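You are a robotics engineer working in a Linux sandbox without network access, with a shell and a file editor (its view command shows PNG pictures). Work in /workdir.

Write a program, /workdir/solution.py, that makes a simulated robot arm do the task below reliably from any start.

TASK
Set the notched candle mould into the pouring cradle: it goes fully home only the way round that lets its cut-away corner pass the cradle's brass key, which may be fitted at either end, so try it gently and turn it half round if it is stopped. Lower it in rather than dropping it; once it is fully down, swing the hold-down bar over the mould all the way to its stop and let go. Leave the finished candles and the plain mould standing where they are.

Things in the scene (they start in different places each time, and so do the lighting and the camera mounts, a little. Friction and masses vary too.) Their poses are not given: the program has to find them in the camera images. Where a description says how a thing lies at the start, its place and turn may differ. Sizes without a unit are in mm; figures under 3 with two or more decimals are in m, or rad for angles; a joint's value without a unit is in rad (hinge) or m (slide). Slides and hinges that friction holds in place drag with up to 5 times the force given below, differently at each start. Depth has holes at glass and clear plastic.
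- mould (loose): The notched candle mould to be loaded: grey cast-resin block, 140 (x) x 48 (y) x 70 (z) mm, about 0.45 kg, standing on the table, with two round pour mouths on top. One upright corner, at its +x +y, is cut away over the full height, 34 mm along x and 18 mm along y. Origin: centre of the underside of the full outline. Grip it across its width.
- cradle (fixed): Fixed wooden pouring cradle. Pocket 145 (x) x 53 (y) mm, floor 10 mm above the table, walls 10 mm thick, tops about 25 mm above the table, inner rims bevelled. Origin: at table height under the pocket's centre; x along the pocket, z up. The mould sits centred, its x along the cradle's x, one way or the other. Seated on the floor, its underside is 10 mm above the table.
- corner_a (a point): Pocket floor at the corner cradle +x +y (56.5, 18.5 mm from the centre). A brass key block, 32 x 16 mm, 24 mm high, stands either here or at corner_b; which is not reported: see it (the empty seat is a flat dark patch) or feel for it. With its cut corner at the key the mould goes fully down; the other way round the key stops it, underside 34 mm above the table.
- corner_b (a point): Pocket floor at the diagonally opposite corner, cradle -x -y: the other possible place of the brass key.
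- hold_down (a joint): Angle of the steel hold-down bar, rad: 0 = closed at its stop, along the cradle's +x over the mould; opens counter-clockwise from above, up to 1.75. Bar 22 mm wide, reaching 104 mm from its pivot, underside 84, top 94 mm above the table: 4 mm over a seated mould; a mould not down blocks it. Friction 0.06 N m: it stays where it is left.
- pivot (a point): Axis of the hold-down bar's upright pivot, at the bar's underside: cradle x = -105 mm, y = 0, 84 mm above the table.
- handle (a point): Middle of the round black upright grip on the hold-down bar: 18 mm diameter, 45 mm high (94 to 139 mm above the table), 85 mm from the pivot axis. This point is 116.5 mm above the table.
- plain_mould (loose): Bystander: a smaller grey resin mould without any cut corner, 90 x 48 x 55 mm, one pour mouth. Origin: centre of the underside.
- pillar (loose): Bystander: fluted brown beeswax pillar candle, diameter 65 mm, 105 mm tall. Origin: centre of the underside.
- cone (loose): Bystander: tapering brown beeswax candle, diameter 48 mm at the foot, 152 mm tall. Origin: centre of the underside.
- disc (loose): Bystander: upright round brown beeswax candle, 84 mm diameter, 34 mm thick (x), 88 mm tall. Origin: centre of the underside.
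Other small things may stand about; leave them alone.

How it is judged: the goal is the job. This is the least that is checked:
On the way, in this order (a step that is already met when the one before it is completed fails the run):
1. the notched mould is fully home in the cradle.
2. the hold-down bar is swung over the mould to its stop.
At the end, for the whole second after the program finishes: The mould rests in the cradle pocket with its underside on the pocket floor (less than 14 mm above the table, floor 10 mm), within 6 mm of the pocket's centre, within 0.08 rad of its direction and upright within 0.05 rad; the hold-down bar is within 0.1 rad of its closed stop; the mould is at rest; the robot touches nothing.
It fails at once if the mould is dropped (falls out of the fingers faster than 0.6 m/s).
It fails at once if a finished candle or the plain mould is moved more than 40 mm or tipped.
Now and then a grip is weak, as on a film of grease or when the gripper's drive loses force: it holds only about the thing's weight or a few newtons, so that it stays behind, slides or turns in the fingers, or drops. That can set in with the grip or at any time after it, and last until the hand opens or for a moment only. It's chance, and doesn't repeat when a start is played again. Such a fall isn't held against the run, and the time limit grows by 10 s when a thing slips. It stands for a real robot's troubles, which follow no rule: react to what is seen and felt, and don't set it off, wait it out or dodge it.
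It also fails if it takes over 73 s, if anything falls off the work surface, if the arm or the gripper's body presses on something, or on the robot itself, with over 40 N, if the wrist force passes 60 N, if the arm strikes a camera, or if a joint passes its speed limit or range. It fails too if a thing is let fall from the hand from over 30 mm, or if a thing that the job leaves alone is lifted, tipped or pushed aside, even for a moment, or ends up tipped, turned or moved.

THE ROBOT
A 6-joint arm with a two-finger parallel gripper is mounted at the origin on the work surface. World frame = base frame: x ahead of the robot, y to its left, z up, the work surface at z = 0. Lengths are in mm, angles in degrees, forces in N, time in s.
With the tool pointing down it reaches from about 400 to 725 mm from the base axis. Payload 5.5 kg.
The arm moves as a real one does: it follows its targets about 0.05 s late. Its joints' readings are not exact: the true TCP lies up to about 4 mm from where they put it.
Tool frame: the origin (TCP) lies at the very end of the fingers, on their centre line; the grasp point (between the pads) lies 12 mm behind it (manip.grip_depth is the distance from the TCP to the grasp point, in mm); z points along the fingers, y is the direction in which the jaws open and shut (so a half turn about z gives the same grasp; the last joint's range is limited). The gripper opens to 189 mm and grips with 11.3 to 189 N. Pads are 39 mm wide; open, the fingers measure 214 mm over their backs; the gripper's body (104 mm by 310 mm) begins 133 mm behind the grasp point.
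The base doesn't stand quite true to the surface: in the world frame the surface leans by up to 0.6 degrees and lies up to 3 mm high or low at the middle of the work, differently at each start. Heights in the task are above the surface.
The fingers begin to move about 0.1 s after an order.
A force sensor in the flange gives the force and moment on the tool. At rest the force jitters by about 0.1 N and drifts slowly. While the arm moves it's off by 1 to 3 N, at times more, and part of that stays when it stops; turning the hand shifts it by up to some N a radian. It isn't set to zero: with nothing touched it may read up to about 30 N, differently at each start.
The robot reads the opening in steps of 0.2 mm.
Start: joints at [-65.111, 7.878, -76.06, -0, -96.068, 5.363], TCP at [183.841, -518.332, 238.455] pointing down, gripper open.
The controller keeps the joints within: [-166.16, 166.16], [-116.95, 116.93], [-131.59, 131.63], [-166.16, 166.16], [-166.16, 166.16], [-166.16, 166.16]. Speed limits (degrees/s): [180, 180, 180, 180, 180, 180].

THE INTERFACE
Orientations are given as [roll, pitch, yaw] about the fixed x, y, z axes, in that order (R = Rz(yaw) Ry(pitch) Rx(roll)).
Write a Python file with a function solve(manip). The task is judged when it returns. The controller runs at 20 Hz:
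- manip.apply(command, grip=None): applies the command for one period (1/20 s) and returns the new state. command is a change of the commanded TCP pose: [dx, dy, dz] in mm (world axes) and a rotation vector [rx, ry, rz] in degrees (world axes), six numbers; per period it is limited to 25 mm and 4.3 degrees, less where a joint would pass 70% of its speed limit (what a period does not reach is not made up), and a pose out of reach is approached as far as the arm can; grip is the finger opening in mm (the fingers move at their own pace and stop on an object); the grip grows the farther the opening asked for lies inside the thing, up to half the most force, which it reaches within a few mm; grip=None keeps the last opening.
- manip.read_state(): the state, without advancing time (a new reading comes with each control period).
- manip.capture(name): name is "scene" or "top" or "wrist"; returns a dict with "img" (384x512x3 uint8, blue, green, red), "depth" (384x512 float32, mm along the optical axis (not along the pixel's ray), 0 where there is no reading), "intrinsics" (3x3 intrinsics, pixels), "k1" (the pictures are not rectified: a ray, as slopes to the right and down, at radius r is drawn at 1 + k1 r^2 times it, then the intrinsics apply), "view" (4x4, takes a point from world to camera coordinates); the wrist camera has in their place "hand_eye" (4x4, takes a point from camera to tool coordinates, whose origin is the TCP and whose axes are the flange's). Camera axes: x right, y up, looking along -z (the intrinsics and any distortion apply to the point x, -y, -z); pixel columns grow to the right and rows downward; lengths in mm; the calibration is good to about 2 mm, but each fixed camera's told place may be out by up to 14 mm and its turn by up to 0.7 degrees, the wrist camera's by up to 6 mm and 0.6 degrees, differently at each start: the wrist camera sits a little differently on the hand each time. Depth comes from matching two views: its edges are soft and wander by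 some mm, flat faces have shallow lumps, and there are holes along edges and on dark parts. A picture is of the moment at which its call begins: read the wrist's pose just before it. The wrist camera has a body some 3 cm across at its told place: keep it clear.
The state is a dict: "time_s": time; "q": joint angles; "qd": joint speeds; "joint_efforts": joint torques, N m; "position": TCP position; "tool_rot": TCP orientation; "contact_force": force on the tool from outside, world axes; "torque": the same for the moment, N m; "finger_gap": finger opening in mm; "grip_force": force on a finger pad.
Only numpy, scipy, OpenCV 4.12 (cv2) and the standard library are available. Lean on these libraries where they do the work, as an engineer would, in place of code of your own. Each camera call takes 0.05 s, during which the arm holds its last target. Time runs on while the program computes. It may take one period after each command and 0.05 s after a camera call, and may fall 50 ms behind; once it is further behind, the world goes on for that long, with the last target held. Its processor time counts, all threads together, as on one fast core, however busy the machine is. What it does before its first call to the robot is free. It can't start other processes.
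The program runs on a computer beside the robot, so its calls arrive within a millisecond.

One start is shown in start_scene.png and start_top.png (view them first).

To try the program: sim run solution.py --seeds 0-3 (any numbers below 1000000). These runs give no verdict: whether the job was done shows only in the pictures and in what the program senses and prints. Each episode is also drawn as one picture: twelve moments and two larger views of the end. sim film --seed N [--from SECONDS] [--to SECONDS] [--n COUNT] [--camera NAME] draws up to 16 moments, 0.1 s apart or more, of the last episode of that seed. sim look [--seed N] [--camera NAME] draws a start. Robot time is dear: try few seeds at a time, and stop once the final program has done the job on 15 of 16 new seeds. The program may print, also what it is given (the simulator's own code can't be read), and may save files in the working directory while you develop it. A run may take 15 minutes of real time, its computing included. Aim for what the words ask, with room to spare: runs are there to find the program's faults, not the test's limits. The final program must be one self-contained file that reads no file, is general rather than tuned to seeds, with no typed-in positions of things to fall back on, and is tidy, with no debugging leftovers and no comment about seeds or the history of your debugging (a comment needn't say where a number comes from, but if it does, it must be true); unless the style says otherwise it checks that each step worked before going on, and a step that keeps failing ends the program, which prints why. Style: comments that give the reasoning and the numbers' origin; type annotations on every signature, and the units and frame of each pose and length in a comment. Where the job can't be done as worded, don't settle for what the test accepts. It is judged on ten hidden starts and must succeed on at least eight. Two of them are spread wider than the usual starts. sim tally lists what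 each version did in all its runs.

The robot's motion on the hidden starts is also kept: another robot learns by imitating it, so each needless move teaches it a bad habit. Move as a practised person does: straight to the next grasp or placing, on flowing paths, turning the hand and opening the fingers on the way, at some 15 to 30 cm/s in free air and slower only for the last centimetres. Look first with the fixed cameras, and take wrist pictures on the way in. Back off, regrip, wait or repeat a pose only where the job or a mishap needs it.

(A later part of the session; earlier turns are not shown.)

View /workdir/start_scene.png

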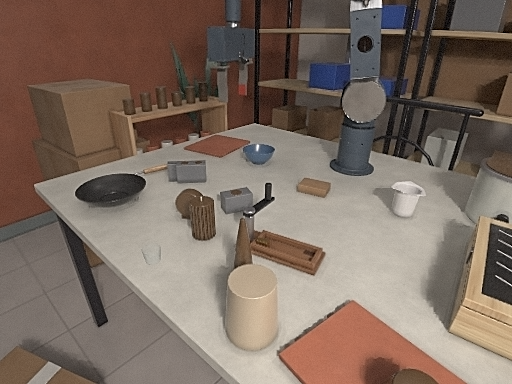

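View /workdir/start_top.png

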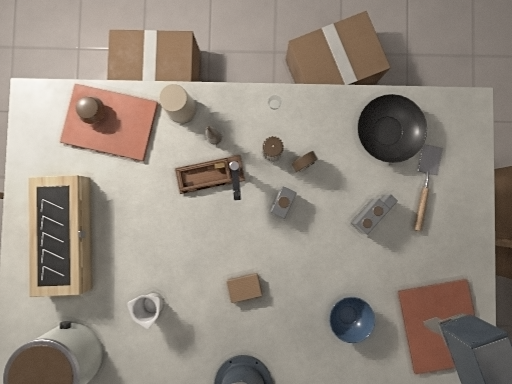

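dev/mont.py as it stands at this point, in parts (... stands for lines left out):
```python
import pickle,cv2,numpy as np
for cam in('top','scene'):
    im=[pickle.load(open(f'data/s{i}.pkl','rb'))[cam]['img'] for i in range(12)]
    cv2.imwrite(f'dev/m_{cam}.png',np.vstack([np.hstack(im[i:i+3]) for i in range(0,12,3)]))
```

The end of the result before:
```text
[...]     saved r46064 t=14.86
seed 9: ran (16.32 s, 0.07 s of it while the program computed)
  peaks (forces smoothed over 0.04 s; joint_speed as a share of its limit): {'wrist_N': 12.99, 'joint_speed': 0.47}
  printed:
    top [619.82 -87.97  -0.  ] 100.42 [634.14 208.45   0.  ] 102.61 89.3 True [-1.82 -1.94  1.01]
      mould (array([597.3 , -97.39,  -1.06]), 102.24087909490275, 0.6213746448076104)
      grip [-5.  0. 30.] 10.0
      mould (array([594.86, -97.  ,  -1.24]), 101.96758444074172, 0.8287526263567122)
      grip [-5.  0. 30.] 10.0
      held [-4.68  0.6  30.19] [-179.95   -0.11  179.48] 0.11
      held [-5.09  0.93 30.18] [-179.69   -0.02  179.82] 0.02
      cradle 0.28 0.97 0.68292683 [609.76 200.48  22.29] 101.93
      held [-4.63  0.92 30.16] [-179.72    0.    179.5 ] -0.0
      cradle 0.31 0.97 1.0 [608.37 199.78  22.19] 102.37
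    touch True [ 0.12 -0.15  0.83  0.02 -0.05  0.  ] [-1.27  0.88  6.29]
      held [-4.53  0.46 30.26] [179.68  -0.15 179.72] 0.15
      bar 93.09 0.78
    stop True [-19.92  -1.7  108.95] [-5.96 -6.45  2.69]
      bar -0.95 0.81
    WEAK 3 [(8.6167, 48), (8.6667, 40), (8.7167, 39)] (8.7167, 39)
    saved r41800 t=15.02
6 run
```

```bash
cd /workdir; cat > dev/inj.py <<'E'


_solve0 = _solve
def _solve(p):
    # test harness: loosen the fingers once, a set time after the first grip
    ap=p.apply; st={'t0':None}
    import os
    q=int(abs(p.capture('top')['img'][::7,::7].astype(int).sum()))
    p.shots.pop()
    delay=DELAYS[q%len(DELAYS)]; print('inject at',delay)
    def apply(c,grip=None):
        s=p.read_state()
        if st['t0'] is None and s['grip_force']>50: st['t0']=s['time_s']
        if st['t0'] is not None and delay<s['time_s']-st['t0']<delay+DUR and grip<40: grip=49.5
        return ap(c,grip)
    p.apply=apply
    _solve0(p)
E
(cat dev/sol.py dev/tail.py dev/inj.py; echo "DELAYS=[1.1,1.4,1.7,2.0,2.3,2.6];DUR=0.4") > dev/run.py; sim run dev/run.py --seeds 10-15 | grep -v -E "^    look|drawn|held|grip \[|cradle 0"
```

```text
seed 10: ran (10.07 s, 0.17 s of it while the program computed)
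  peaks (forces smoothed over 0.04 s; joint_speed as a share of its limit): {'wrist_N': 10.66, 'joint_speed': 0.38}
  printed:
    inject at 2.3
    top [666.06 -11.88   0.  ] 97.99 [576.58 164.83   0.  ] 73.41 88.04 False [ 1.67  4.96 -2.71]
      mould (array([654.64,   1.11,   1.44]), 98.0332336285706, 0.4760594436739998)
      mould (array([652.96,   1.6 ,   1.15]), 98.02237077175073, 0.6331673994429322)
    the mould left the fingers: finding it again
    giving up: the mould is not to be seen standing top up
    saved r32722 t=8.77
seed 11: ran (8.28 s, 0.13 s of it while the program computed)
  peaks (forces smoothed over 0.04 s; joint_speed as a share of its limit): {'wrist_N': 10.29, 'joint_speed': 0.31}
  printed:
    inject at 1.7
    top [ 471.07 -190.22    0.  ] 110.44 [642.19 109.78   0.  ] 70.06 82.11 True [ 3.68 -1.79 -1.1 ]
      mould (array([ 477.62, -192.42,   -4.74]), 108.56298947896931, 0.3349676216692406)
      mould (array([ 477.48, -192.07,   -4.67]), 109.1013644914806, 0.37477069906971777)
    the mould left the fingers: finding it again
    giving up: the mould is not to be seen standing top up
    saved r1059 t=6.93
seed 12: stopped at 7.35 s: the force at the wrist passed 60 N (7.35 s, 0.07 s of it while the program computed)
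  peaks (forces smoothed over 0.04 s; joint_speed as a share of its limit): {'wrist_N': 61.54, 'joint_speed': 0.17}
  printed:
    inject at 2.6
    top [558.84 -76.85   0.  ] 162.62 [505.49 369.5    0.  ] 73.62 80.42 False [-2.94  1.76  3.42]
      mould (array([570.19, -83.72,   0.9 ]), 162.6697005888339, 0.4337245103454661)
      mould (array([570.07, -83.49,   0.92]), 162.25602116417335, 0.5085023362499177)
    the mould left the fingers: finding it again
seed 13: ran (8.22 s, 0.12 s of it while the program computed)
  peaks (forces smoothed over 0.04 s; joint_speed as a share of its limit): {'wrist_N': 9.98, 'joint_speed': 0.4}
  printed:
    inject at 1.4
    top [480.51  -5.32   0.  ] 49.3 [641.58 180.09   0.  ] 77.1 82.89 False [-1.29 -2.77  2.2 ]
      mould (array([471.86,  -5.2 ,  -0.65]), 47.26761865573141, 0.6842849941299883)
      mould (array([470.85,  -4.06,  -0.53]), 47.35167261115004, 0.27785552375745254)
    the mould left the fingers: finding it again
    giving up: the mould is not to be seen standing top up
    saved r17392 t=6.92
seed 14: ran (9.56 s, 0.11 s of it while the program computed)
  peaks (forces smoothed over 0.04 s; joint_speed as a share of its limit): {'wrist_N': 10.14, 'joint_speed': 0.29}
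  printed:
    inject at 2.6
    top [ 551.14 -291.8     0.  ] 70.77 [495.45 155.59   0.  ] 107.19 87.2 True [ 1.46 -0.55  0.74]
      mould (array([ 552.79, -308.45,    0.43]), 69.5466699850641, 0.24779040849526734)
      mould (array([ 553.31, -308.37,    0.46]), 69.56096293028328, 0.2835741026698232)
    the mould left the fingers: finding it again
    giving up: the mould is not to be seen standing top up
    saved r5585 t=8.26
seed 15: ran (8.49 s, 0.14 s of it while the program computed)
  peaks (forces smoothed over 0.04 s; joint_speed as a share of its limit): {'wrist_N': 10.39, 'joint_speed': 0.36}
  printed:
    inject at 2.0
    top [ 415.99 -164.98    0.  ] -121.15 [502.38 286.01   0.  ] 70.61 92.25 True [-0.68  6.41  2.87]
      mould (array([ 405.88, -156.97,   -4.82]), -120.4724421863242, 0.525144878860046)
      mould (array([ 406.23, -155.74,   -4.53]), -120.81255860459908, 0.4388434710058707)
    the mould left the fingers: finding it again
    giving up: the mould is not to be seen standing top up
    saved r23295 t=7.19
6 run
```

```bash
cd /workdir; python3 - <<'E'
import cv2,glob,numpy as np
fs=[sorted(glob.glob(f'pics/film_*_{s}.png'))[-1] for s in range(10,16)]
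im=[cv2.resize(cv2.imread(f)[675:],None,fx=.75,fy=.75) for f in fs]
cv2.imwrite('dev/b.png',np.vstack([np.hstack(im[i:i+2]) for i in (0,2,4)]))
E
sim film --seed 12 --from 5.8 --to 7.35 --n 12 --camera wrist
```

View /workdir/dev/b.png

```text
picture: /workdir/pics/part_0_12.png
```

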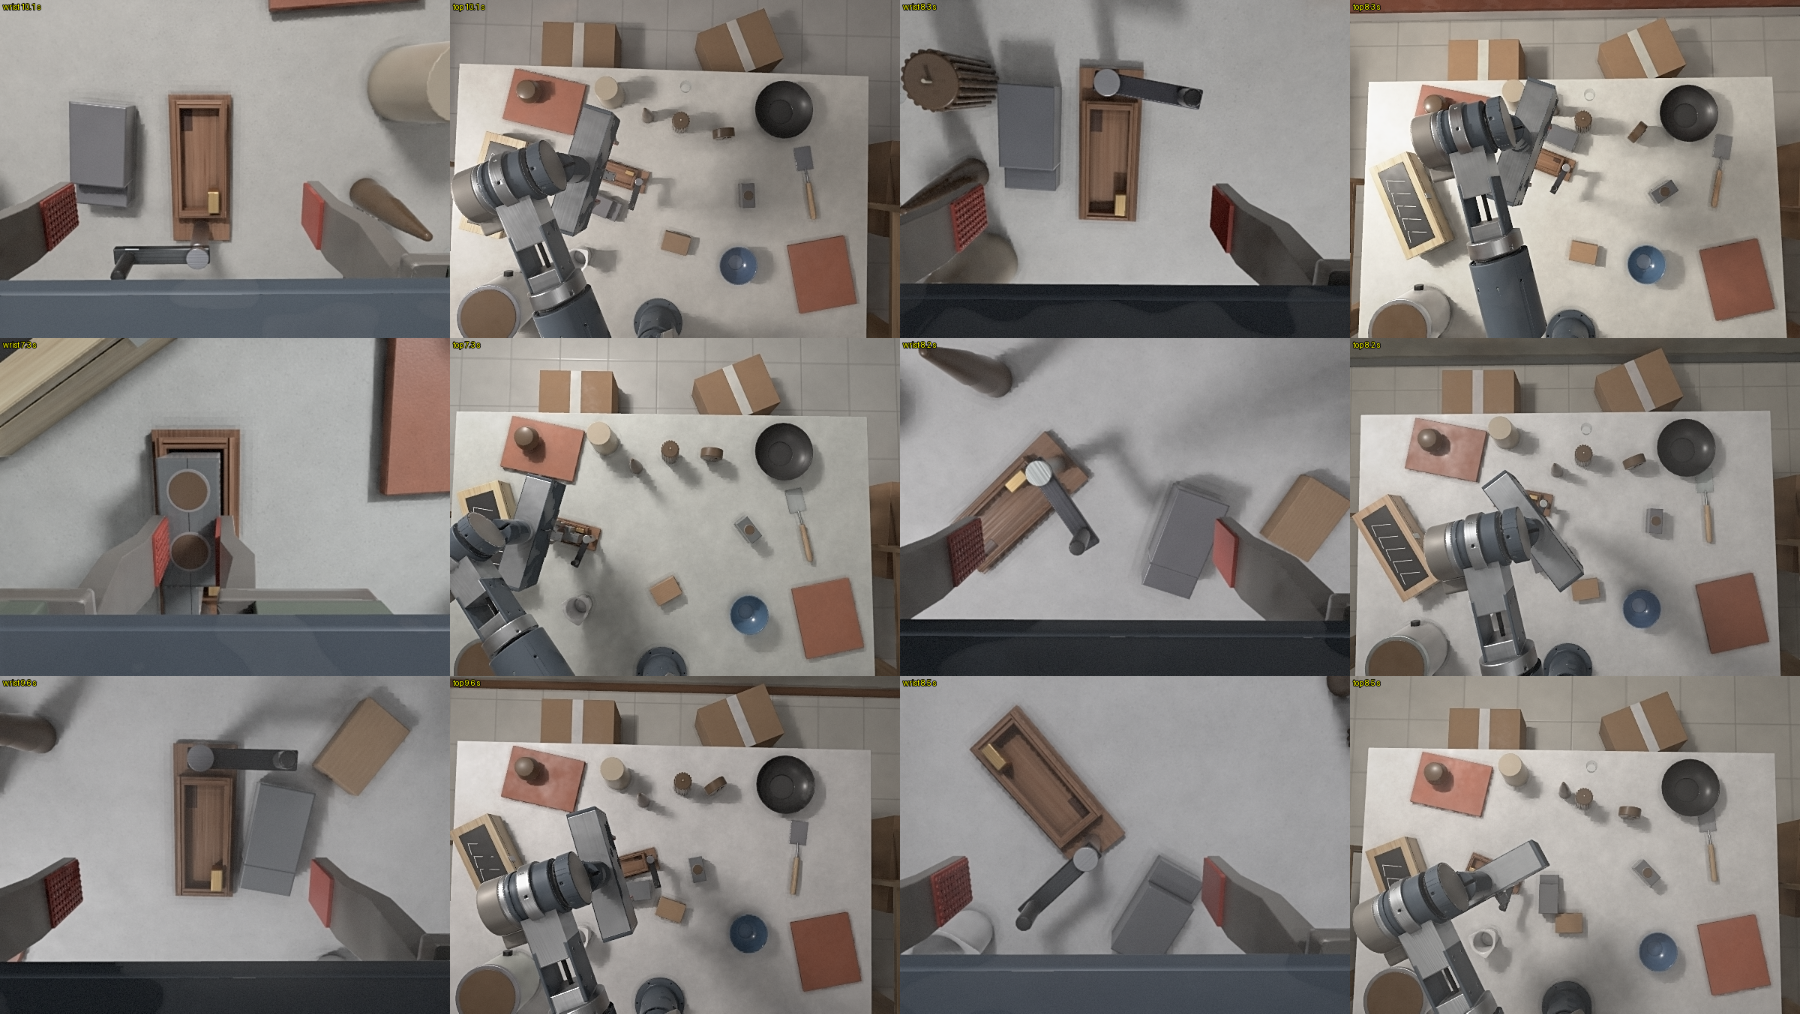

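```bash
cd /workdir; cat > dev/t3.py <<'E'
import sys; sys.path.insert(0,'dev')
from lib import pickle
from p1 import *
for i in range(12):
    c=pickle.load(open(f'data/s{i}.pkl','rb'))['top'];cam=np.linalg.inv(c['view']);v=View(c,cam,cam[:3,3])
    P=v.points(1,40);x,y,h=P.T
    hand=(x>380)&(x<700)&(y>0)&(y<350)&(h<200)
    im=c['img'];m=(x>700)&(x<880)&(y>-20)&(y<135)&(h<200);k=np.argmax(h*m)
    print(i,'cone',P[k].round(),'handle',h[hand].max().round(), ((h>15)&(h<200)).sum(), ((h>160)&(h<200)&(np.hypot(x,y)>250)&(y<400)).sum())
E
python3 dev/t3.py
python3 - <<'E'
s=open('/workdir/dev/sol.py').read()
s=s[:s.index('# ---------------------------------------------------------------- the job')]

s=s.replace('from typing import Any, Callable','from typing import Any, Callable, NamedTuple')
s=s.replace('''def fit_plane(''','''class Lie(NamedTuple):
    """One way the mould can rest. Its frame then has x along the mould's own x, z out of
    the upper face, and the origin in the middle of the lower face."""
    size: Array  # mm along that frame's axes
    outline: Outline  # of the upper face
    roll: float  # degrees about x of the quarter turn that brings it towards upright


ON_SIDE_SIZE = MOULD_SIZE[[0, 2, 1]]
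UPRIGHT = Lie(MOULD_SIZE, mould_outline, 0)
LIES = (UPRIGHT,
        Lie(ON_SIDE_SIZE, lambda p: rectangle(p + [NOTCH_SIZE[0] / 2, 0], ON_SIDE_SIZE - NOTCH_SIZE[0] * np.eye(3)[0]), -90),
        Lie(MOULD_SIZE, lambda p: mould_outline(p * [1, -1]), 90),
        Lie(ON_SIDE_SIZE, lambda p: rectangle(p, ON_SIDE_SIZE), 90))


def headroom(points: Array, box: Array, size: Array) -> float:
    """How far (mm) a box can sink before it meets one of the world points (n, 3; mm).

    box: its frame, with the origin in its middle; size: mm along its axes.
    """
    local, up = moved(np.linalg.inv(box), points), box[2, :3] + 1e-9
    # Where the plumb line through each point crosses the box's three pairs of faces.
    middle, half = -local / up, np.abs(size / 2 / up)
    enter, leave = (middle - half).max(axis=1), (middle + half).min(axis=1)
    return float(enter[enter < leave].min(initial=np.inf))


def fit_plane(''')
a=s.index('def measure_mould(');b=s.index('def measure_cradle(')
s=s[:a]+'''def measure_mould(view: View, guess: Array, lie: Lie, spread: float = 0) -> Array | None:
    """The mould's frame, given one right to some 6 mm, or to spread (mm); None if it isn't there."""
    top = guess @ frame(z=lie.size[2])
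    if spread:
        top, _ = search(view, top, lie.outline, (spread, spread), np.array([-6, 0, 6]), 10)
    spots = grid(60, 26, 2)
    for bands in ((15, 8, 4), (3, 2)):
        relief = view.relief(top, spots)
        on_top = (np.abs(relief) < 45) & (lie.outline(spots) < -6)
        if on_top.sum() < 150:
            return None
        top = top @ onto_plane(fit_plane(np.column_stack([spots[on_top], relief[on_top]]), bands))
    top, seen, agreement = refine(view, top, lie.outline, 6)
    return top @ frame(z=-lie.size[2]) if seen > 0.4 and agreement > 0.93 else None


def find_fallen_mould(view: View, known: Array, last_heading: float) -> tuple[Array, Lie] | None:
    """The mould's frame and lie, wherever in a view it has come to rest.

    known: world points (n, 3; mm) of the things that were there before. On its side it
    looks alike both ways round; it is taken to point nearer to last_heading (degrees).
    """
    points = view.points(3, 12)
    points = points[(points[:, 2] > view.table + KEY_TOP + 5) & (points[:, 2] < view.table + HANDLE_TOP)]
    points = points[KDTree(known).query(points, distance_upper_bound=10)[0] > 10]
    tree, untried = KDTree(points), np.ones(len(points), bool)
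    best_score, best = 0.55, None
    # Try the outlines in the plane of each flat, upward patch among the new points.
    for index in np.linspace(0, len(points) - 1, min(len(points), 40)).astype(int):
        patch = points[tree.query_ball_point(points[index], 15)] - points[index]
        if not untried[index] or len(patch) < 25:
            continue
        face = frame(*points[index]) @ onto_plane(fit_plane(patch, (20, 3))) @ frame(yaw=last_heading)
        if lean(face) > 40:
            continue
        local = moved(np.linalg.inv(face), points)
        untried &= (np.abs(local[:, 2]) > 3) | (np.linalg.norm(local, axis=1) > 70)
        for lie in LIES:
            limit = 90 if lie.size is ON_SIDE_SIZE else 180
            top, score = search(view, face, lie.outline, (72, 72), np.arange(-limit, limit, 6), 6)
            found = measure_mould(view, top @ frame(z=-lie.size[2]), lie) if score > best_score else None
            if found is not None:
                best_score, best = score, (levelled(found), lie)
    return best


'''+s[b:]
s=s.replace('''        """What is seen, as (n, 3) world x, world y and height, mm."""
        return moved(self.camera, surface_points(self.shot, stride, jump)) - [0, 0, self.table]''','''        """What is seen, as world points (n, 3; mm); see surface_points."""
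        return moved(self.camera, surface_points(self.shot, stride, jump))''')
s=s.replace("seen > 0.2 and agreement","seen > 0.12 and agreement")
s=s.replace("np.radians(abs(change[5]))","np.radians(np.linalg.norm(change[3:]))")
s=s.replace('''        across = stroke(max(np.linalg.norm(change[:2]) / ACROSS_SPEED, np.linalg.norm(change[3:]) / TURN_SPEED))
''','''        # Tilting swings the whole arm about the TCP, so it counts double.
        turn = np.linalg.norm(change[3:] * [2, 2, 1])
        across = stroke(max(np.linalg.norm(change[:2]) / ACROSS_SPEED, turn / TURN_SPEED))
''')
a=s.index('    def feel(');b=s.index('    def travel(')
s=s[:a]+'''    def halt(self, direction: Array) -> None:
        """Stop dead. The target runs ahead of the arm, so it is also pulled back along the
        unit world direction of the move, which keeps a contact force from building up."""
        lead = (self.command - self.pose)[:3] @ direction
        self.plan = np.array([[*(-max(lead - 0.2, 0) * direction), 0, 0, 0]])
        self.run()

    def feel(self, direction: Array, force: float, leave: int = 0) -> bool:
        """Like run, but halts, and returns True, if force (N) is met against a unit world direction."""
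        touched = self.run(leave, lambda: self.resistance(direction) > force)
        if touched:
            self.halt(direction)
        return touched

'''+s[b:]

s+='''# ---------------------------------------------------------------- the job

UP = np.array([0.0, 0.0, 1.0, 0.0, 0.0, 0.0])  # a pose step of 1 mm
DOWN = np.array([0.0, 0.0, -1.0])
GRIP_HEIGHT = 30.0  # mm from the mould's underside to the TCP: 15 mm over the walls when seated
BALANCE_X = -5.0  # mm, mould frame: the notch puts the centre of mass here
FIRM = 65.0  # N on a pad: a sound grip gives 94, half the gripper's most
TOUCH = 7.0  # N: clear of the 3 N that the sensor may be off in motion
# The arm is stiff: a touch at 28 mm/s was measured to build 30 N before it stopped.
TRY_SPEED, TOUCH_SPEED = 25.0, 10.0  # mm/s where a touch is possible, and where one is expected


class Slip(Exception):
    """The mould is not held, or does not stand, as the step under way needs it."""


class Job:
    """What is known about the scene, and the steps of the task."""

    def __init__(self, manip: Any) -> None:
        """Find everything with the top camera, and calibrate the wrist camera on the fingers."""
        self.manip, self.arm = manip, Arm(manip)
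        shot = manip.capture("top")
        camera = np.linalg.inv(shot["view"])
        view = View(shot, camera, camera[:3, 3])
        # World z of the table, mm. Zero is nearer than this camera can tell; wrist pictures renew it.
        self.table = 0.0
        lowered = frame(z=-view.table)
        centre, half = (500, 0), (280, 640)  # world, mm: the table ahead, a little past the arm's reach

        top, score = search(view, frame(*centre, view.table + MOULD_SIZE[2]), mould_outline, half,
                            np.arange(0, 360, 10), 7)
        if score < 0.55:
            raise Failure("the top camera does not show the notched mould")
        self.mould = lowered @ refine(view, top, mould_outline, 10)[0] @ frame(z=-MOULD_SIZE[2])
        self.lie = UPRIGHT
        self.origin = self.mould  # its frame where it was last picked up
        self.grip = np.eye(4)  # the tool's frame in the mould's, as intended for the last grip
        self.held: Array | None = None  # the mould's frame in the tool's, while it is gripped
        self.firm = False  # whether the grip was firm when last checked

        rim, score = search(view, frame(*centre, view.table + RIM_TOP), rim_outline, half,
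                            np.arange(0, 180, 6), 8)
        cradle = refine(view, rim, rim_outline, 8)[0] @ frame(z=-RIM_TOP)
        # The rim looks the same both ways round; the bar tells its ends apart.
        cradle = max(cradle, cradle @ frame(yaw=180), key=lambda way: bar_angle(view, way)[1])
        self.bar, bar_score = bar_angle(view, cradle)  # degrees from the stop
        if score < 0.4 or bar_score < 0.25:
            raise Failure("the top camera does not show the cradle and its bar")
        self.cradle = lowered @ cradle
        self.key_at_a = key_evidence(view, cradle) > 0

        # All else on the table, as world points, mm. Anything over 200 mm is the robot.
        points = moved(lowered, view.points(1, 40))
        apart = rectangle(moved(np.linalg.inv(self.mould), points), MOULD_SIZE) > 10
        self.obstacles = points[apart & (points[:, 2] > 15) & (points[:, 2] < 200)]
        self.aligned = False  # whether the top camera's offset has been taken out of all this

        shot = manip.capture("wrist")
        self.hand_eye = frame(*hand_eye_offset(shot, self.arm.state["finger_gap"])) @ shot["hand_eye"]
        debug('top', self.mould[:3,3], heading(self.mould), self.cradle[:3,3], heading(self.cradle), self.bar, self.key_at_a, self.hand_eye[:3,3]-shot['hand_eye'][:3,3])  #DBG

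    def look(self) -> tuple[View, Array]:
        """A wrist picture, and the tool's frame at its moment."""
        self.arm.state = self.manip.read_state()
        tool = frame(*self.arm.pose)
        shot = self.manip.capture("wrist")
        if len(self.arm.plan):
            self.arm.step()  # keep moving while the picture is worked on
        view = View(shot, tool @ self.hand_eye, tool[:3, 3])
        self.table = view.table
        debug('look', self.arm.state['time_s'], tool[:3,3], view.table)  #DBG
        return view, tool

    # -- room to move

    def hand_headroom(self, tool: Array, opening: float) -> float:
        """How far (mm) the hand, at a tool frame and opening (mm), is above the obstacles
        within 16 mm of it, which covers the top camera's error."""
        near = self.obstacles[np.abs(self.obstacles[:, :2] - tool[:2, 3]).max(axis=1) < 300]
        fingers = np.array([PAD_WIDTH, opening + 2 * KNUCKLE_THICKNESS, FINGER_LENGTH])
        parts = [(tool @ frame(z=-FINGER_LENGTH / 2), fingers),
                 (tool @ frame(z=-FINGER_LENGTH - BODY_SIZE[2] / 2), BODY_SIZE)]
        if self.held is not None:
            # The load gets 10 mm more above and below: it may slide in the fingers.
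            parts.append((tool @ self.held @ frame(z=self.lie.size[2] / 2), self.lie.size + [0, 0, 20]))
        return min(headroom(near, box, size + [32, 32, 0]) for box, size in parts)

    def floor(self, pose: Array) -> float:
        """Lowest TCP world z (mm) at which the hand and its load may pass a pose."""
        mould_top = self.table + FLOOR_TOP + MOULD_SIZE[2]
        if self.held is None:
            mould_top = max(mould_top, self.mould[2, 3] + self.lie.size[2])
        return max(pose[2] - self.hand_headroom(frame(*pose), self.arm.opening), mould_top) + 25

    def is_free(self, spot: Array, margin: float) -> bool:
        """Whether the mould could stand at a frame with margin (mm) all round."""
        size = self.lie.size + 2 * margin
        return bool(np.all(rectangle(moved(np.linalg.inv(spot), self.obstacles), size) > 0))

    def seat(self) -> Array:
        """The mould's frame when it is home, with its notch at the key."""
        return self.cradle @ frame(z=FLOOR_TOP, yaw=0 if self.key_at_a else 180)

    def is_home(self) -> bool:
        """Whether the mould was last seen on the pocket's floor (the rim would hold it 15 mm up)."""
        off = np.linalg.inv(self.seat()) @ self.mould
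        return bool(self.lie is UPRIGHT and abs(off[2, 3]) < 3.5 and lean(off) < 2.5
                    and np.linalg.norm(off[:2, 3]) < 7)

    # -- picking up

    def grip_side(self, target: Array) -> float:
        """The tool's yaw on the mould, 0 or 180 degrees, for a carry to the frame target: the
        one that keeps the last joint in range at both ends, and then the one that turns least."""
        arm, options = self.arm, []
        for side in (0.0, 180.0):
            pick, place = (arm.pose_of(end @ frame(roll=180, yaw=side)) for end in (self.mould, target))
            widest = max(abs(arm.wrist_angle(pick)), abs(arm.wrist_angle(place)), WRIST_RANGE)
            options.append((widest, abs(pick[5] - arm.command[5]) + abs(place[5] - pick[5]), side))
        return min(options)[-1]

    def grip_place(self, points: Array) -> tuple[Array, float]:
        """Where the TCP should grip (mm, mould frame) among the world points (n, 3; mm)
        around the mould, and the play (mm) this leaves on either face of a finger."""
        size = self.lie.size
        local = moved(np.linalg.inv(self.mould), points)
        local = local[np.abs(rectangle(local, size) - 35) < 29]
        options = []
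        # A deep grip if there is room, else one by the top 11 mm, over a low neighbour.
        for height, penalty in ((GRIP_HEIGHT if size is MOULD_SIZE else 18.0, 0), (size[2] - 11, 7)):
            x, y, z = local[local[:, 2] > height - 2].T
            thickness = np.interp(z - height, [50, 85], [FINGER_THICKNESS, KNUCKLE_THICKNESS])
            # The pads stay on the full-width part, which ends at the notch, x = 36.
            for along in BALANCE_X + np.arange(-30, 21, 5):
                beside = np.abs(x - along) < PAD_WIDTH / 2 + 7
                room = np.sort(np.append((np.abs(y) - size[1] / 2 - thickness)[beside], [20] * 3))
                play = room[2] / 2  # two stray points don't count
                options.append((play - penalty - 0.12 * abs(along - BALANCE_X), along, height, play))
        _, along, height, play = max(options)
        return np.array([along, 0, height]), float(max(play, 2.5))

    def sight_mould(self) -> Array | None:
        """Renew the loose mould's frame from a wrist picture. Returns the world points
        (n, 3; mm) seen below the fingers, or None if the mould did not show."""
        view, tool = self.look()
        found = measure_mould(view, self.mould, self.lie, 36)
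        debug('  mould', None if found is None else (found[:3,3], heading(found), lean(found)))  #DBG
        if found is None:
            return None
        if not self.aligned:
            # The top camera is out by much the same all over the table.
            shift = found[:3, 3] - self.mould[:3, 3]
            self.obstacles += shift
            self.cradle[:3, 3] += shift
            self.aligned = True
        self.mould = levelled(found)
        points = view.points(2, 12)
        return points[points[:, 2] < tool[2, 3] - 12]

    def pick(self, target: Array) -> None:
        """Go to the mould, looking on the way in, and grip it for a carry to the frame target."""
        arm, side = self.arm, self.grip_side(target)

        def grip_pose(x: float, y: float, z: float) -> Array:
            """The pose that puts the TCP at a place (mm, mould frame)."""
            return arm.pose_of(self.mould @ frame(x, y, z, roll=180, yaw=side))

        arm.opening = self.lie.size[1] + 52  # wide enough to see the mould between the fingers
        over = grip_pose(BALANCE_X, 0, self.lie.size[2] + 25)
        hover = max(self.floor(over) - over[2], 0) + self.lie.size[2] + 25  # mm, mould frame
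        over = grip_pose(BALANCE_X, 0, hover)
        # Coming in 40 mm high leaves time to correct the path before the fingers are beside anything.
        descent = arm.travel(over, lambda pose: max(self.floor(pose), over[2] + 40))
        seen = []
        for leave in (descent + 5, 6, 0):
            arm.run(leave)
            points = self.sight_mould()
            if points is not None:
                seen.append(points)
                place, play = self.grip_place(np.vstack(seen))
                debug('  grip', place, play)  #DBG
                arm.opening = self.lie.size[1] + 2 * play
                arm.steer(grip_pose(place[0], 0, hover))
            if len(seen) == 2:
                break
        if not seen:
            raise Slip("the mould is not where it was last seen")
        # The tighter the gap, the longer the arm gets to settle and the slower it goes in.
        plunge = grip_pose(*place) - arm.goal
        arm.add(np.outer(stroke(abs(plunge[2]) / (15 * play)), plunge), max(len(arm.plan) - int(0.7 * play), 0))
        arm.run(len(arm.plan) - 3)  # past the jolt that holding still for a picture gives the force sensor
        self.take(frame(*place, roll=180, yaw=side))

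    def take(self, grip: Array) -> None:
        """Finish the plan, which ends with the tool at grip (mould frame), and close the fingers."""
        arm = self.arm
        if arm.feel(DOWN, 2 * TOUCH, leave=2):
            raise Slip("the fingers met something on the way down")
        # 10 mm inside the mould gives the full grip. The fingers start two periods late.
        arm.opening = np.abs(grip[:3, 1]) @ self.lie.size - 10
        arm.wait(1.0, lambda: arm.state["grip_force"] > 15)
        arm.wait(PERIOD)
        arm.run()
        if arm.state["grip_force"] < FIRM:
            self.grip = grip
            self.release(10)
            raise Slip("the grip did not take")
        self.grip, self.origin, self.firm = grip, self.mould, True
        self.held = np.linalg.inv(frame(*arm.pose)) @ self.mould

    # -- carrying and setting down

    def lost(self) -> bool:
        """Whether the fingers have closed past the mould's faces."""
        return self.arm.state["finger_gap"] < self.arm.opening + 6

    def carry(self, leave: int) -> None:
        """Follow the plan until leave periods are left, minding the grip."""
        arm = self.arm
        if arm.run(leave, lambda: self.lost() or (self.firm and arm.state["grip_force"] < FIRM)):
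            raise Slip("the mould left the fingers" if self.lost() else "the grip went weak")

    def check_hold(self) -> View:
        """Renew the mould's frame in the hand from a wrist picture, and return the picture."""
        view, tool = self.look()
        found = measure_mould(view, tool @ self.held, self.lie)
        if found is None:
            found = measure_mould(view, tool @ self.held, self.lie, 24)
        if found is None or self.lost():
            raise Slip("the mould is not in the fingers as it was")
        self.mould, held = found, np.linalg.inv(tool) @ found
        # The pads keep the mould square across the jaws: it can only slide, and turn about them.
        side = 180 * round(heading(held) / 180)
        pitch = np.degrees(np.arctan2(-held[0, 2], -held[2, 2]))
        self.held = frame(*held[:3, 3], pitch=pitch if abs(pitch) > 1.5 else 0) @ frame(roll=180, yaw=side)
        debug('  held', held[:3,3], Rotation.from_matrix(held[:3,:3]).as_euler('xyz',degrees=True), pitch)  #DBG
        # Tilting the hand further than this to level the mould would bring its body near the handle.
        if abs(pitch) > 15:
            raise Slip("the mould has turned in the fingers")
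        return view

    def slide(self) -> float:
        """How far (mm) the mould has slid out of the fingers since it was gripped."""
        return float(self.held[2, 3] - self.grip[2, 3])

    def holding_at(self, mould: Array) -> Array:
        """The pose that brings the held mould to a frame."""
        return self.arm.pose_of(mould @ np.linalg.inv(self.held))

    def lower(self, drop: float, beyond: float = 4.0) -> bool:
        """Run on from the plan into a gentle descent onto something expected drop (mm) below
        the plan's end, going up to beyond (mm) further; True if anything is felt."""
        arm = self.arm
        # Heights come out right to 2 mm, so the creep begins 3 mm early.
        for length, speed in ((max(drop - 3, 0), TRY_SPEED), (3 + beyond, TOUCH_SPEED)):
            arm.add(np.outer(stroke(length / speed, 0.15), -length * UP), max(len(arm.plan) - 3, 0))
        return arm.feel(DOWN, TOUCH)

    def release(self, extra: float) -> None:
        """Open the fingers by extra (mm), and wait until they are half way there."""
        arm = self.arm
        arm.opening, self.held = arm.state["finger_gap"] + extra, None
        if not arm.wait(1.0, lambda: arm.state["finger_gap"] > arm.opening - extra / 2):
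            raise Failure("the fingers do not open")

    def put(self, pose: Array) -> None:
        """Carry the mould to the pose at which it meets the table, and let go."""
        self.arm.travel(pose + 12 * UP, self.floor)
        self.carry(3)
        self.lower(12, beyond=10)
        self.release(20)

    def sight_cradle(self) -> bool:
        """Renew the frames of the held mould and the cradle from one picture, so that the
        camera's errors cancel between them; False if the cradle did not show."""
        found = measure_cradle(self.check_hold(), self.cradle)
        if found is not None:
            self.cradle = found
        return found is not None

    def place(self) -> None:
        """Carry the mould to the cradle, lower it home and let go."""
        arm = self.arm
        poised = KEY_TOP - FLOOR_TOP + 6  # mm above home: just clear of the key
        # Places to try it, mm in the mould's frame: the middle, then aside by the pocket's play.
        nudges = [(0, 0), (0, 2.5), (0, -2.5), (2.5, 0), (-2.5, 0)]
        half_turns, sighted = 0, False

        def above() -> Array:
            """The pose from which the mould is tried."""
            pose = self.holding_at(self.seat() @ frame(*nudges[0], poised))
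            if abs(arm.wrist_angle(pose)) > WRIST_RANGE + 2:
                raise Failure("the last joint cannot turn the mould the way the key needs")
            return pose

        start, slid = arm.pose[2], self.slide()
        descent = arm.travel(above(), self.floor)
        # With the hand 15 mm up, a mould that stays behind shows it and can be put straight back.
        self.carry(len(arm.plan) - int(np.argmax(arm.command[2] + np.cumsum(arm.plan[:, 2]) > start + 24)))
        self.check_hold()
        if self.slide() > slid + 6:
            raise Slip("the mould stayed behind as the hand rose")

        while nudges:
            for leave in (descent, 4):
                self.carry(leave)
                sighted |= self.sight_cradle()
                arm.steer(above())
            if not sighted:
                # The mould hides most of the cradle from above it; from 80 mm aside it hides none.
                aside = self.holding_at(self.cradle @ frame(0, 80, 0) @ np.linalg.inv(self.cradle) @ self.seat())
                arm.travel(aside + UP * (self.floor(aside) - aside[2]), self.floor)
                self.carry(0)
                sighted = self.sight_cradle()
                if not sighted:
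                    raise Failure("the wrist camera does not show the cradle")
            else:
                self.carry(3)
                touched = self.lower(poised)
                debug('touch', touched, arm.pose - above() + UP*poised, arm.forces[-1]-arm.forces[0])  #DBG
                self.check_hold()
                if self.is_home():
                    self.release(24)
                    return
                if self.mould[2, 3] - self.table > (KEY_TOP + RIM_TOP) / 2 and half_turns < 2:
                    print("stopped at the key's height: turning the mould half round")
                    self.key_at_a, half_turns = not self.key_at_a, half_turns + 1
                else:
                    print("stopped short of the pocket's floor: trying a little aside")
                    nudges.pop(0)
            if nudges:
                descent = arm.travel(above(), self.floor)
        raise Failure("the mould will not go down into the pocket")

    # -- mishaps

    def recover(self) -> None:
        """After a slip: stop, and end either with the mould fit to carry on or knowing where it rests."""
        arm = self.arm
        if self.held is not None and self.lost():
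            arm.halt(DOWN)  # it may have landed right under the fingers
        arm.brake()
        arm.run()
        if self.held is not None and not self.lost():
            try:
                self.check_hold()
                usable = self.lie is UPRIGHT
            except Slip:
                usable = False
            self.firm = arm.state["grip_force"] > FIRM
            below = frame(*(frame(*arm.pose) @ self.held)[:2, 3], self.table, yaw=heading(frame(*arm.pose) @ self.held))
            free = self.is_free(below, 10)
            # With something underneath, the cradle is the nearest place to set it down.
            if usable and (not free or (self.firm and self.slide() < 6)):
                return
            if not self.lost():
                self.set_down(below if free else self.origin)
        self.held = None
        between = np.linalg.inv(self.mould @ self.grip) @ frame(*arm.pose)
        astride = np.linalg.norm(between[:2, 3]) < 12 and between[2, 3] > -45 and not self.lost()
        if self.lie is UPRIGHT and astride and self.sight_mould() is not None and not self.is_home():
            arm.steer(arm.pose_of(self.mould @ self.grip))
            self.take(self.grip)
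        else:
            self.survey()

    def set_down(self, spot: Array) -> None:
        """Lower a badly held mould onto the table at a frame, by feel, and let go."""
        arm = self.arm
        pose = self.holding_at(spot)
        # However far it has slid, it is clear of the table while the TCP is its height above that.
        pose[2] = min(arm.goal[2], self.table + self.lie.size[2] + 8)
        if np.linalg.norm((pose - arm.goal)[:2]) > 15:
            arm.travel(pose, self.floor)
        else:
            arm.steer(arm.goal + UP * (pose[2] - arm.goal[2]), LIFT_SPEED)
        if arm.run(3, self.lost):
            arm.halt(DOWN)
            return
        self.lower(pose[2] - self.table - self.held[2, 3], beyond=8)
        self.mould = spot
        self.release(12)

    def survey(self) -> None:
        """Look for the mould from above, with the fingers out of the way."""
        arm = self.arm
        level = frame(*arm.goal[:2], self.table + 200, roll=180, yaw=arm.goal[5])
        last_heading = heading(level @ np.linalg.inv(self.grip))
        # The hand's body hides what lies behind it, so that is where to look next.
        for back in (0, 130):
            arm.travel(arm.pose_of(level @ frame(-back)), self.floor)
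            arm.run(until=lambda: arm.pose[2] > self.table + HANDLE_TOP + 25)
            arm.opening = 185.0
            arm.run()
            arm.wait(1.0, lambda: arm.state["finger_gap"] > 170)
            found = find_fallen_mould(self.look()[0], self.obstacles, last_heading)
            if found is not None:
                self.mould, self.lie = found
                debug('found', self.mould[:3,3], heading(self.mould), lean(self.mould), [l is self.lie for l in LIES].index(True))  #DBG
                return
        raise Failure("the mould is not to be found, or stands on end")

    def roll_grip(self, spot: Array, turn: float) -> Array:
        """The tool's frame (in the mould's) across the mould's ends at a frame, its TCP in the
        mould's middle, leaning by turn (degrees) about the mould's x."""
        grips = [frame(z=self.lie.size[2] / 2, roll=turn) @ frame(roll=180, yaw=side) for side in (90, -90)]
        return min(grips, key=lambda grip: abs(self.arm.wrist_angle(self.arm.pose_of(spot @ grip))))

    def rolling_spot(self) -> Array:
        """The nearest frame on the table with room for the leaning hand to roll the mould.
        The mould points along the arm there, at middle reach, so the hand leans sideways."""
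        spots = [frame(yaw=bearing) @ frame(radius, 0, self.table, yaw=way)
                 for bearing in range(-48, 49, 6) for radius in (480, 520, 560) for way in (0, 180)]
        spots = [spot for spot in spots if spot[:3, 0] @ self.mould[:3, 0] >= 0]
        for spot in sorted(spots, key=lambda spot: np.linalg.norm(spot[:3, 3] - self.mould[:3, 3])):
            if self.is_free(spot, 45) and all(self.hand_headroom(spot @ self.roll_grip(spot, turn), 170) > 15
                                              for turn in (-45, 45)):
                return spot
        raise Failure("there is no room to stand the mould up")

    def roll_over(self) -> None:
        """Give a toppled mould a quarter turn towards upright, in a clear place."""
        arm, spot = self.arm, self.rolling_spot()
        off = np.linalg.inv(spot) @ self.mould
        if np.linalg.norm(off[:3, 3]) > 10 or abs(heading(off)) > 10:
            self.pick(spot)
            self.put(self.holding_at(spot))
            self.mould = spot
        # The hand takes it by its ends leaning 45 degrees one way, and sets it down leaning the other.
        grip = self.roll_grip(self.mould, -self.lie.roll / 2)
        rolled = self.mould @ frame(z=(self.lie.size[1] - self.lie.size[2]) / 2)
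        end = arm.pose_of(rolled @ self.roll_grip(self.mould, self.lie.roll / 2))
        arm.opening = MOULD_SIZE[0] + 30
        arm.travel(arm.pose_of(self.mould @ grip), self.floor)
        arm.run(10)
        self.take(grip)
        self.put(end)
        self.survey()

    # -- the hold-down bar

    def handle_pose(self, angle: float, side: float) -> Array:
        """The pose around the handle at a bar angle, with the tool turned by side from the bar (degrees)."""
        # 15 mm over the bar: the arm sags by up to 5 mm as it swings.
        return self.arm.pose_of(self.cradle @ frame(PIVOT_X, yaw=angle)
                                @ frame(HANDLE_RADIUS, 0, BAR_TOP + 15, roll=180, yaw=side))

    def handle_side(self) -> float:
        """The tool's turn from the bar (degrees). With the jaws along the swing a pad pushes
        the handle squarely; a skew is taken only to keep the last joint in range."""
        arm, options = self.arm, []
        for skew in (0, -15, 15, -30, 30):
            for side in (skew, skew + 180):
                start, end = self.handle_pose(self.bar, side), self.handle_pose(-7, side)
                in_range = max(abs(arm.wrist_angle(start)), abs(arm.wrist_angle(end))) < WRIST_RANGE
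                if in_range and 0 < start[5] - end[5] < 180:
                    options.append((abs(skew), abs(start[5] - arm.command[5]), side))
        return min(options)[-1]

    def close_bar(self) -> bool:
        """Swing the bar to its stop and let go; True if it is then seen to be there."""
        arm, side = self.arm, self.handle_side()
        arm.opening = MOULD_SIZE[1] + 24
        descent = arm.travel(self.handle_pose(self.bar, side), self.floor)
        arm.run(descent + 2)
        angle, score = bar_angle(self.look()[0], self.cradle)
        debug('  bar', angle, score)  #DBG
        if score > 0.4:
            self.bar = angle
        # Aim 1 degree to the closing side, so the fingers never press the bar against its open end.
        arm.steer(self.handle_pose(self.bar - 1, side))
        arm.run(3)
        # 1 mm of play round the 18 mm handle: an arc that is a little off then strains nothing.
        arm.opening = 19.0
        arm.wait(1.0, lambda: arm.state["finger_gap"] < 23)

        # Briskly to 4 degrees short of the stop, then at 9 degrees/s (13 mm/s) until it is felt.
        brisk = max(self.bar - 5, 0)
        fast, slow = brisk * stroke(brisk / TURN_SPEED), 10 * stroke(10 / 9, 0.15)
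        swept = np.cumsum(np.pad(fast, (1, len(slow) - 3)) + np.pad(slow, (len(fast) - 2, 0)))
        arm.add(np.diff([self.handle_pose(self.bar - 1 - angle, side) for angle in swept], axis=0))
        # The bar drags with 3.5 N at most, and the sensor shifts by some N as the hand turns.
        free = arm.forces[-1]
        if arm.run(len(slow) - 2, lambda: np.linalg.norm(arm.forces[-1] - free) > 25):
            arm.halt(arm.plan[0, :3] / np.linalg.norm(arm.plan[0, :3]))
        stopped = arm.feel(-self.cradle[:3, 1], TOUCH)
        debug('stop', stopped, moved(np.linalg.inv(self.cradle), arm.pose[:3]), arm.forces[-1]-arm.forces[0])  #DBG
        self.release(30)
        arm.steer(arm.goal + UP * (HANDLE_TOP - BAR_TOP + 10), LIFT_SPEED)
        arm.run()
        angle, score = bar_angle(self.look()[0], self.cradle)
        debug('  bar', angle, score)  #DBG
        if score < 0.4:
            raise Failure("the wrist camera does not show the bar")
        self.bar = angle
        return angle < 2.5  # degrees: it is measured to about 1.5


def seat_mould(job: Job) -> None:
    """Get the mould home, carrying on from wherever a slip leaves it."""
    slipped = False
    for _ in range(8):
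        try:
            if slipped:
                job.recover()
            slipped = False
            if job.held is None and job.is_home():
                return
            if job.lie is not UPRIGHT:
                job.roll_over()
                continue
            if job.held is None:
                job.pick(job.seat())
            job.place()
            return
        except Slip as slip:
            print(slip)
            slipped = True
    raise Failure("the mould keeps slipping")


def solve(manip: Any) -> None:
    """Do the task, or print why it could not be done."""
    try:
        job = Job(manip)
        seat_mould(job)
        if not any(job.close_bar() for _ in range(3)):
            raise Failure("the bar does not reach its stop")
    except Failure as failure:
        print(f"giving up: {failure}")
'''
s=s.replace('''BODY_SIZE, BODY_HEIGHT = np.array([104.0, 310.0]), 145.0
''','''FINGER_LENGTH = 145.0
BODY_SIZE = np.array([104.0, 310.0, 200.0])  # the last is enough to take in the wrist
''')
open('/workdir/dev/sol.py','w').write(s)
E
(cat dev/sol.py dev/tail.py dev/inj.py; echo "DELAYS=[1.1,1.4,1.7,2.0,2.3,2.6];DUR=0.25") > dev/run.py; sim run dev/run.py --seeds 10,13 | grep -v -E "drawn"
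```

```text
0 cone [824.  76. 146.] handle 141.0 23354 0
1 cone [753.  50. 147.] handle 139.0 23133 0
2 cone [802.  34. 143.] handle 141.0 22963 0
3 cone [756.  52. 143.] handle 133.0 22592 0
4 cone [788.  76. 140.] handle 139.0 22222 0
5 cone [757.  16. 141.] handle 139.0 23470 0
6 cone [776.  34. 146.] handle 140.0 23587 0
7 cone [800.  46. 142.] handle 139.0 22570 0
8 cone [788.  86. 141.] handle 137.0 22473 0
9 cone [734.  90. 143.] handle 139.0 22060 0
10 cone [791.  49. 141.] handle 137.0 23580 0
11 cone [816.  64. 146.] handle 142.0 22082 0
seed 10: ran (49.52 s, 1.47 s of it while the program computed)
  peaks (forces smoothed over 0.04 s; joint_speed as a share of its limit): {'wrist_N': 12.64, 'joint_speed': 0.61}
  printed:
    inject at 2.3
    top [666.06 -11.88   0.  ] 97.99 [576.58 164.83   0.  ] 73.41 88.04 False [ 1.67  4.96 -2.71]
    look 3.13 [640.66 -39.75 173.86] 1.32
      mould (array([653.95,   0.95,   1.42]), 97.73980629145173, 0.31744724085807713)
      grip [-5.  0. 30.] 10.0
    look 3.48 [666.23 -12.78 127.91] 1.02
      mould (array([653.33,   1.44,   1.16]), 97.93065029063315, 0.654045079547963)
      grip [-5.  0. 30.] 10.0
    look 4.98 [648.53  -4.03  39.3 ] 0.9
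      held [-6.35  0.06 30.83] [ 179.67   -0.1  -179.58] 0.11
    the grip went weak
    look 7.18 [576.45 164.33 174.88] 2.48
    look 8.08 [574.41 164.6  204.12] 2.64
    found [478.16 255.33   2.27] -109.89 0.0 2
    look 9.23 [500.69 240.51 182.94] 3.33
      mould (array([476.48, 254.88,   3.11]), -110.40901232625012, 0.2287680271463294)
      grip [-5.  0. 30.] 10.0
    look 9.53 [478.55 261.02 139.05] 3.4
      mould (array([475.81, 255.08,   3.09]), -109.55965926544089, 0.3085106730060961)
      grip [-5.  0. 30.] 10.0
    look 25.23 [ 454.36 -149.16  203.77] 2.28
    found [ 459.28 -149.02    2.17] 160.82 0.0 3
    look 34.43 [ 457.35 -148.82  202.36] 2.21
    found [ 461.72 -150.78    2.36] 160.32 0.0 0
    look 36.28 [ 471.45 -153.22  173.86] 1.89
      mould (array([ 460.15, -150.04,    2.07]), 159.89253014959112, 0.5839865352258102)
      grip [-5.  0. 30.] 10.0
    look 36.53 [ 471.75 -153.35  140.94] 1.78
      mould (array([ 459.77, -148.99,    1.88]), 160.0958132986529, 0.3907894968671804)
      grip [-5.  0. 30.] 10.0
    look 38.03 [ 459.16 -149.32   41.36] 1.62
      held [-6.66  0.13 30.33] [-179.87   -0.11 -179.79] 0.11
    look 40.03 [566.46 182.16 162.65] 2.58
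      held [-6.63  0.26 30.31] [-179.49    0.54 -179.66] -0.54
      cradle 0.31 1.0 0.99512196 [562.14 177.64  27.58] 73.03
    look 40.53 [565.42 184.25  88.59] 2.3
      held [-6.65  0.36 30.39] [-179.54    0.46 -179.74] -0.46
      cradle 0.3 0.98 0.9902439 [561.18 177.49  27.3 ] 72.76
    touch True [  0.07  -0.09   0.72 359.99  -0.05   0.  ] [-2.08 -2.22 10.31]
    look 42.08 [562.88 183.86  43.42] 2.19
      held [-6.55  0.39 30.35] [-179.5     0.38 -179.67] -0.38
    look 44.28 [454.87 109.82 169.18] 3.12
      bar 88.6 0.76
    stop True [-20.47  -1.34 109.01] [-8.52  7.82  2.75]
    look 48.08 [557.04 157.63 166.84] 2.59
      bar -1.28 0.75
    saved r52739 t=48.13
seed 13: ran (56.14 s, 1.84 s of it while the program computed)
  peaks (forces smoothed over 0.04 s; joint_speed as a share of its limit): {'wrist_N': 28.58, 'joint_speed': 0.45}
  printed:
    inject at 1.4
    top [480.51  -5.32   0.  ] 49.3 [641.58 180.09   0.  ] 77.1 82.89 False [-1.15 -2.77  2.1 ]
    look 2.72 [463.57 -36.7  180.23] -1.17
      mould (array([471.56,  -5.1 ,  -0.56]), 47.31953026071904, 0.4899069115048868)
      grip [-5.  0. 30.] 10.0
    look 3.02 [476.72  -9.64 137.68] -1.04
      mould (array([470.46,  -4.16,  -0.4 ]), 47.072981478517924, 0.5778112567526236)
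      grip [-5.  0. 30.] 10.0
    look 4.58 [461.66  -8.19  39.59] -0.69
      held [-4.5   0.55 29.96] [-180.     -0.14 -179.49] 0.14
    the grip went weak
    look 5.83 [497.68  28.24 209.19] -1.2
    look 6.62 [498.81  28.38 199.83] -1.18
    found [381.26  -1.15  -0.96] 3.5 0.0 3
    look 8.56 [387.25   1.47 175.79] -0.58
      mould (array([380.6 ,  -3.37,  -0.4 ]), 3.4690756038657815, 0.22241810967911854)
      grip [-5.  0. 18.] 10.0
    look 8.86 [375.3  -3.2 132. ] -0.43
      mould (array([380.3 ,  -3.55,  -0.33]), 3.7202649974490924, 0.08227692386018191)
      grip [-5.  0. 18.] 10.0
    look 23.26 [ 456.94 -148.07  201.93] -1.41
    found [ 456.68 -150.49   -1.25] 161.83 0.0 2
    look 32.38 [ 454.88 -150.14  198.96] -1.39
    found [ 459.67 -148.8    -1.32] 160.78 0.0 3
    look 41.38 [ 457.2  -149.28  198.25] -1.4
    found [ 462.79 -147.76   -0.92] 159.85 0.0 0
    look 43.19 [ 472.16 -151.64  170.44] -1.49
      mould (array([ 461.94, -147.01,   -1.  ]), 159.65681321377102, 0.3214731833731486)
      grip [-5.  0. 30.] 10.0
    look 43.44 [ 472.59 -151.73  137.65] -1.46
      mould (array([ 461.54, -147.26,   -0.92]), 159.59503065436783, 0.522873204644026)
      grip [-5.  0. 30.] 10.0
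    look 44.94 [ 461.   -147.64   38.46] -1.01
      held [-6.64  0.51 29.73] [-179.78   -0.16  179.98] 0.16
    look 46.99 [635.04 185.09 152.85] -1.39
      held [-7.03  0.12 29.68] [-179.74    0.58  179.56] -0.57
      cradle 0.29 0.99 0.99512196 [633.4  178.41  23.61] 78.3
    look 47.44 [636.08 185.72  83.94] -1.25
      held [-6.84  0.5  29.73] [-179.44    0.45 -179.75] -0.45
      cradle 0.28 0.98 1.0 [632.86 178.45  23.75] 78.38
    touch True [  0.11  -0.04   1.42 359.98  -0.05   0.03] [-2.06 -1.44 11.35]
    look 48.94 [633.85 185.22  39.9 ] -1.15
      held [-6.89  0.27 29.68] [-179.62    0.37  179.9 ] -0.37
    look 51.09 [534.18 107.1  171.2 ] -1.09
      bar 78.74 0.77
    stop True [-20.27  -0.77 109.03] [-6.89  6.07  2.18]
    look 54.79 [630.08 158.43 163.32] -1.45
      bar -0.63 0.82
    saved r4641 t=54.84
2 run
```

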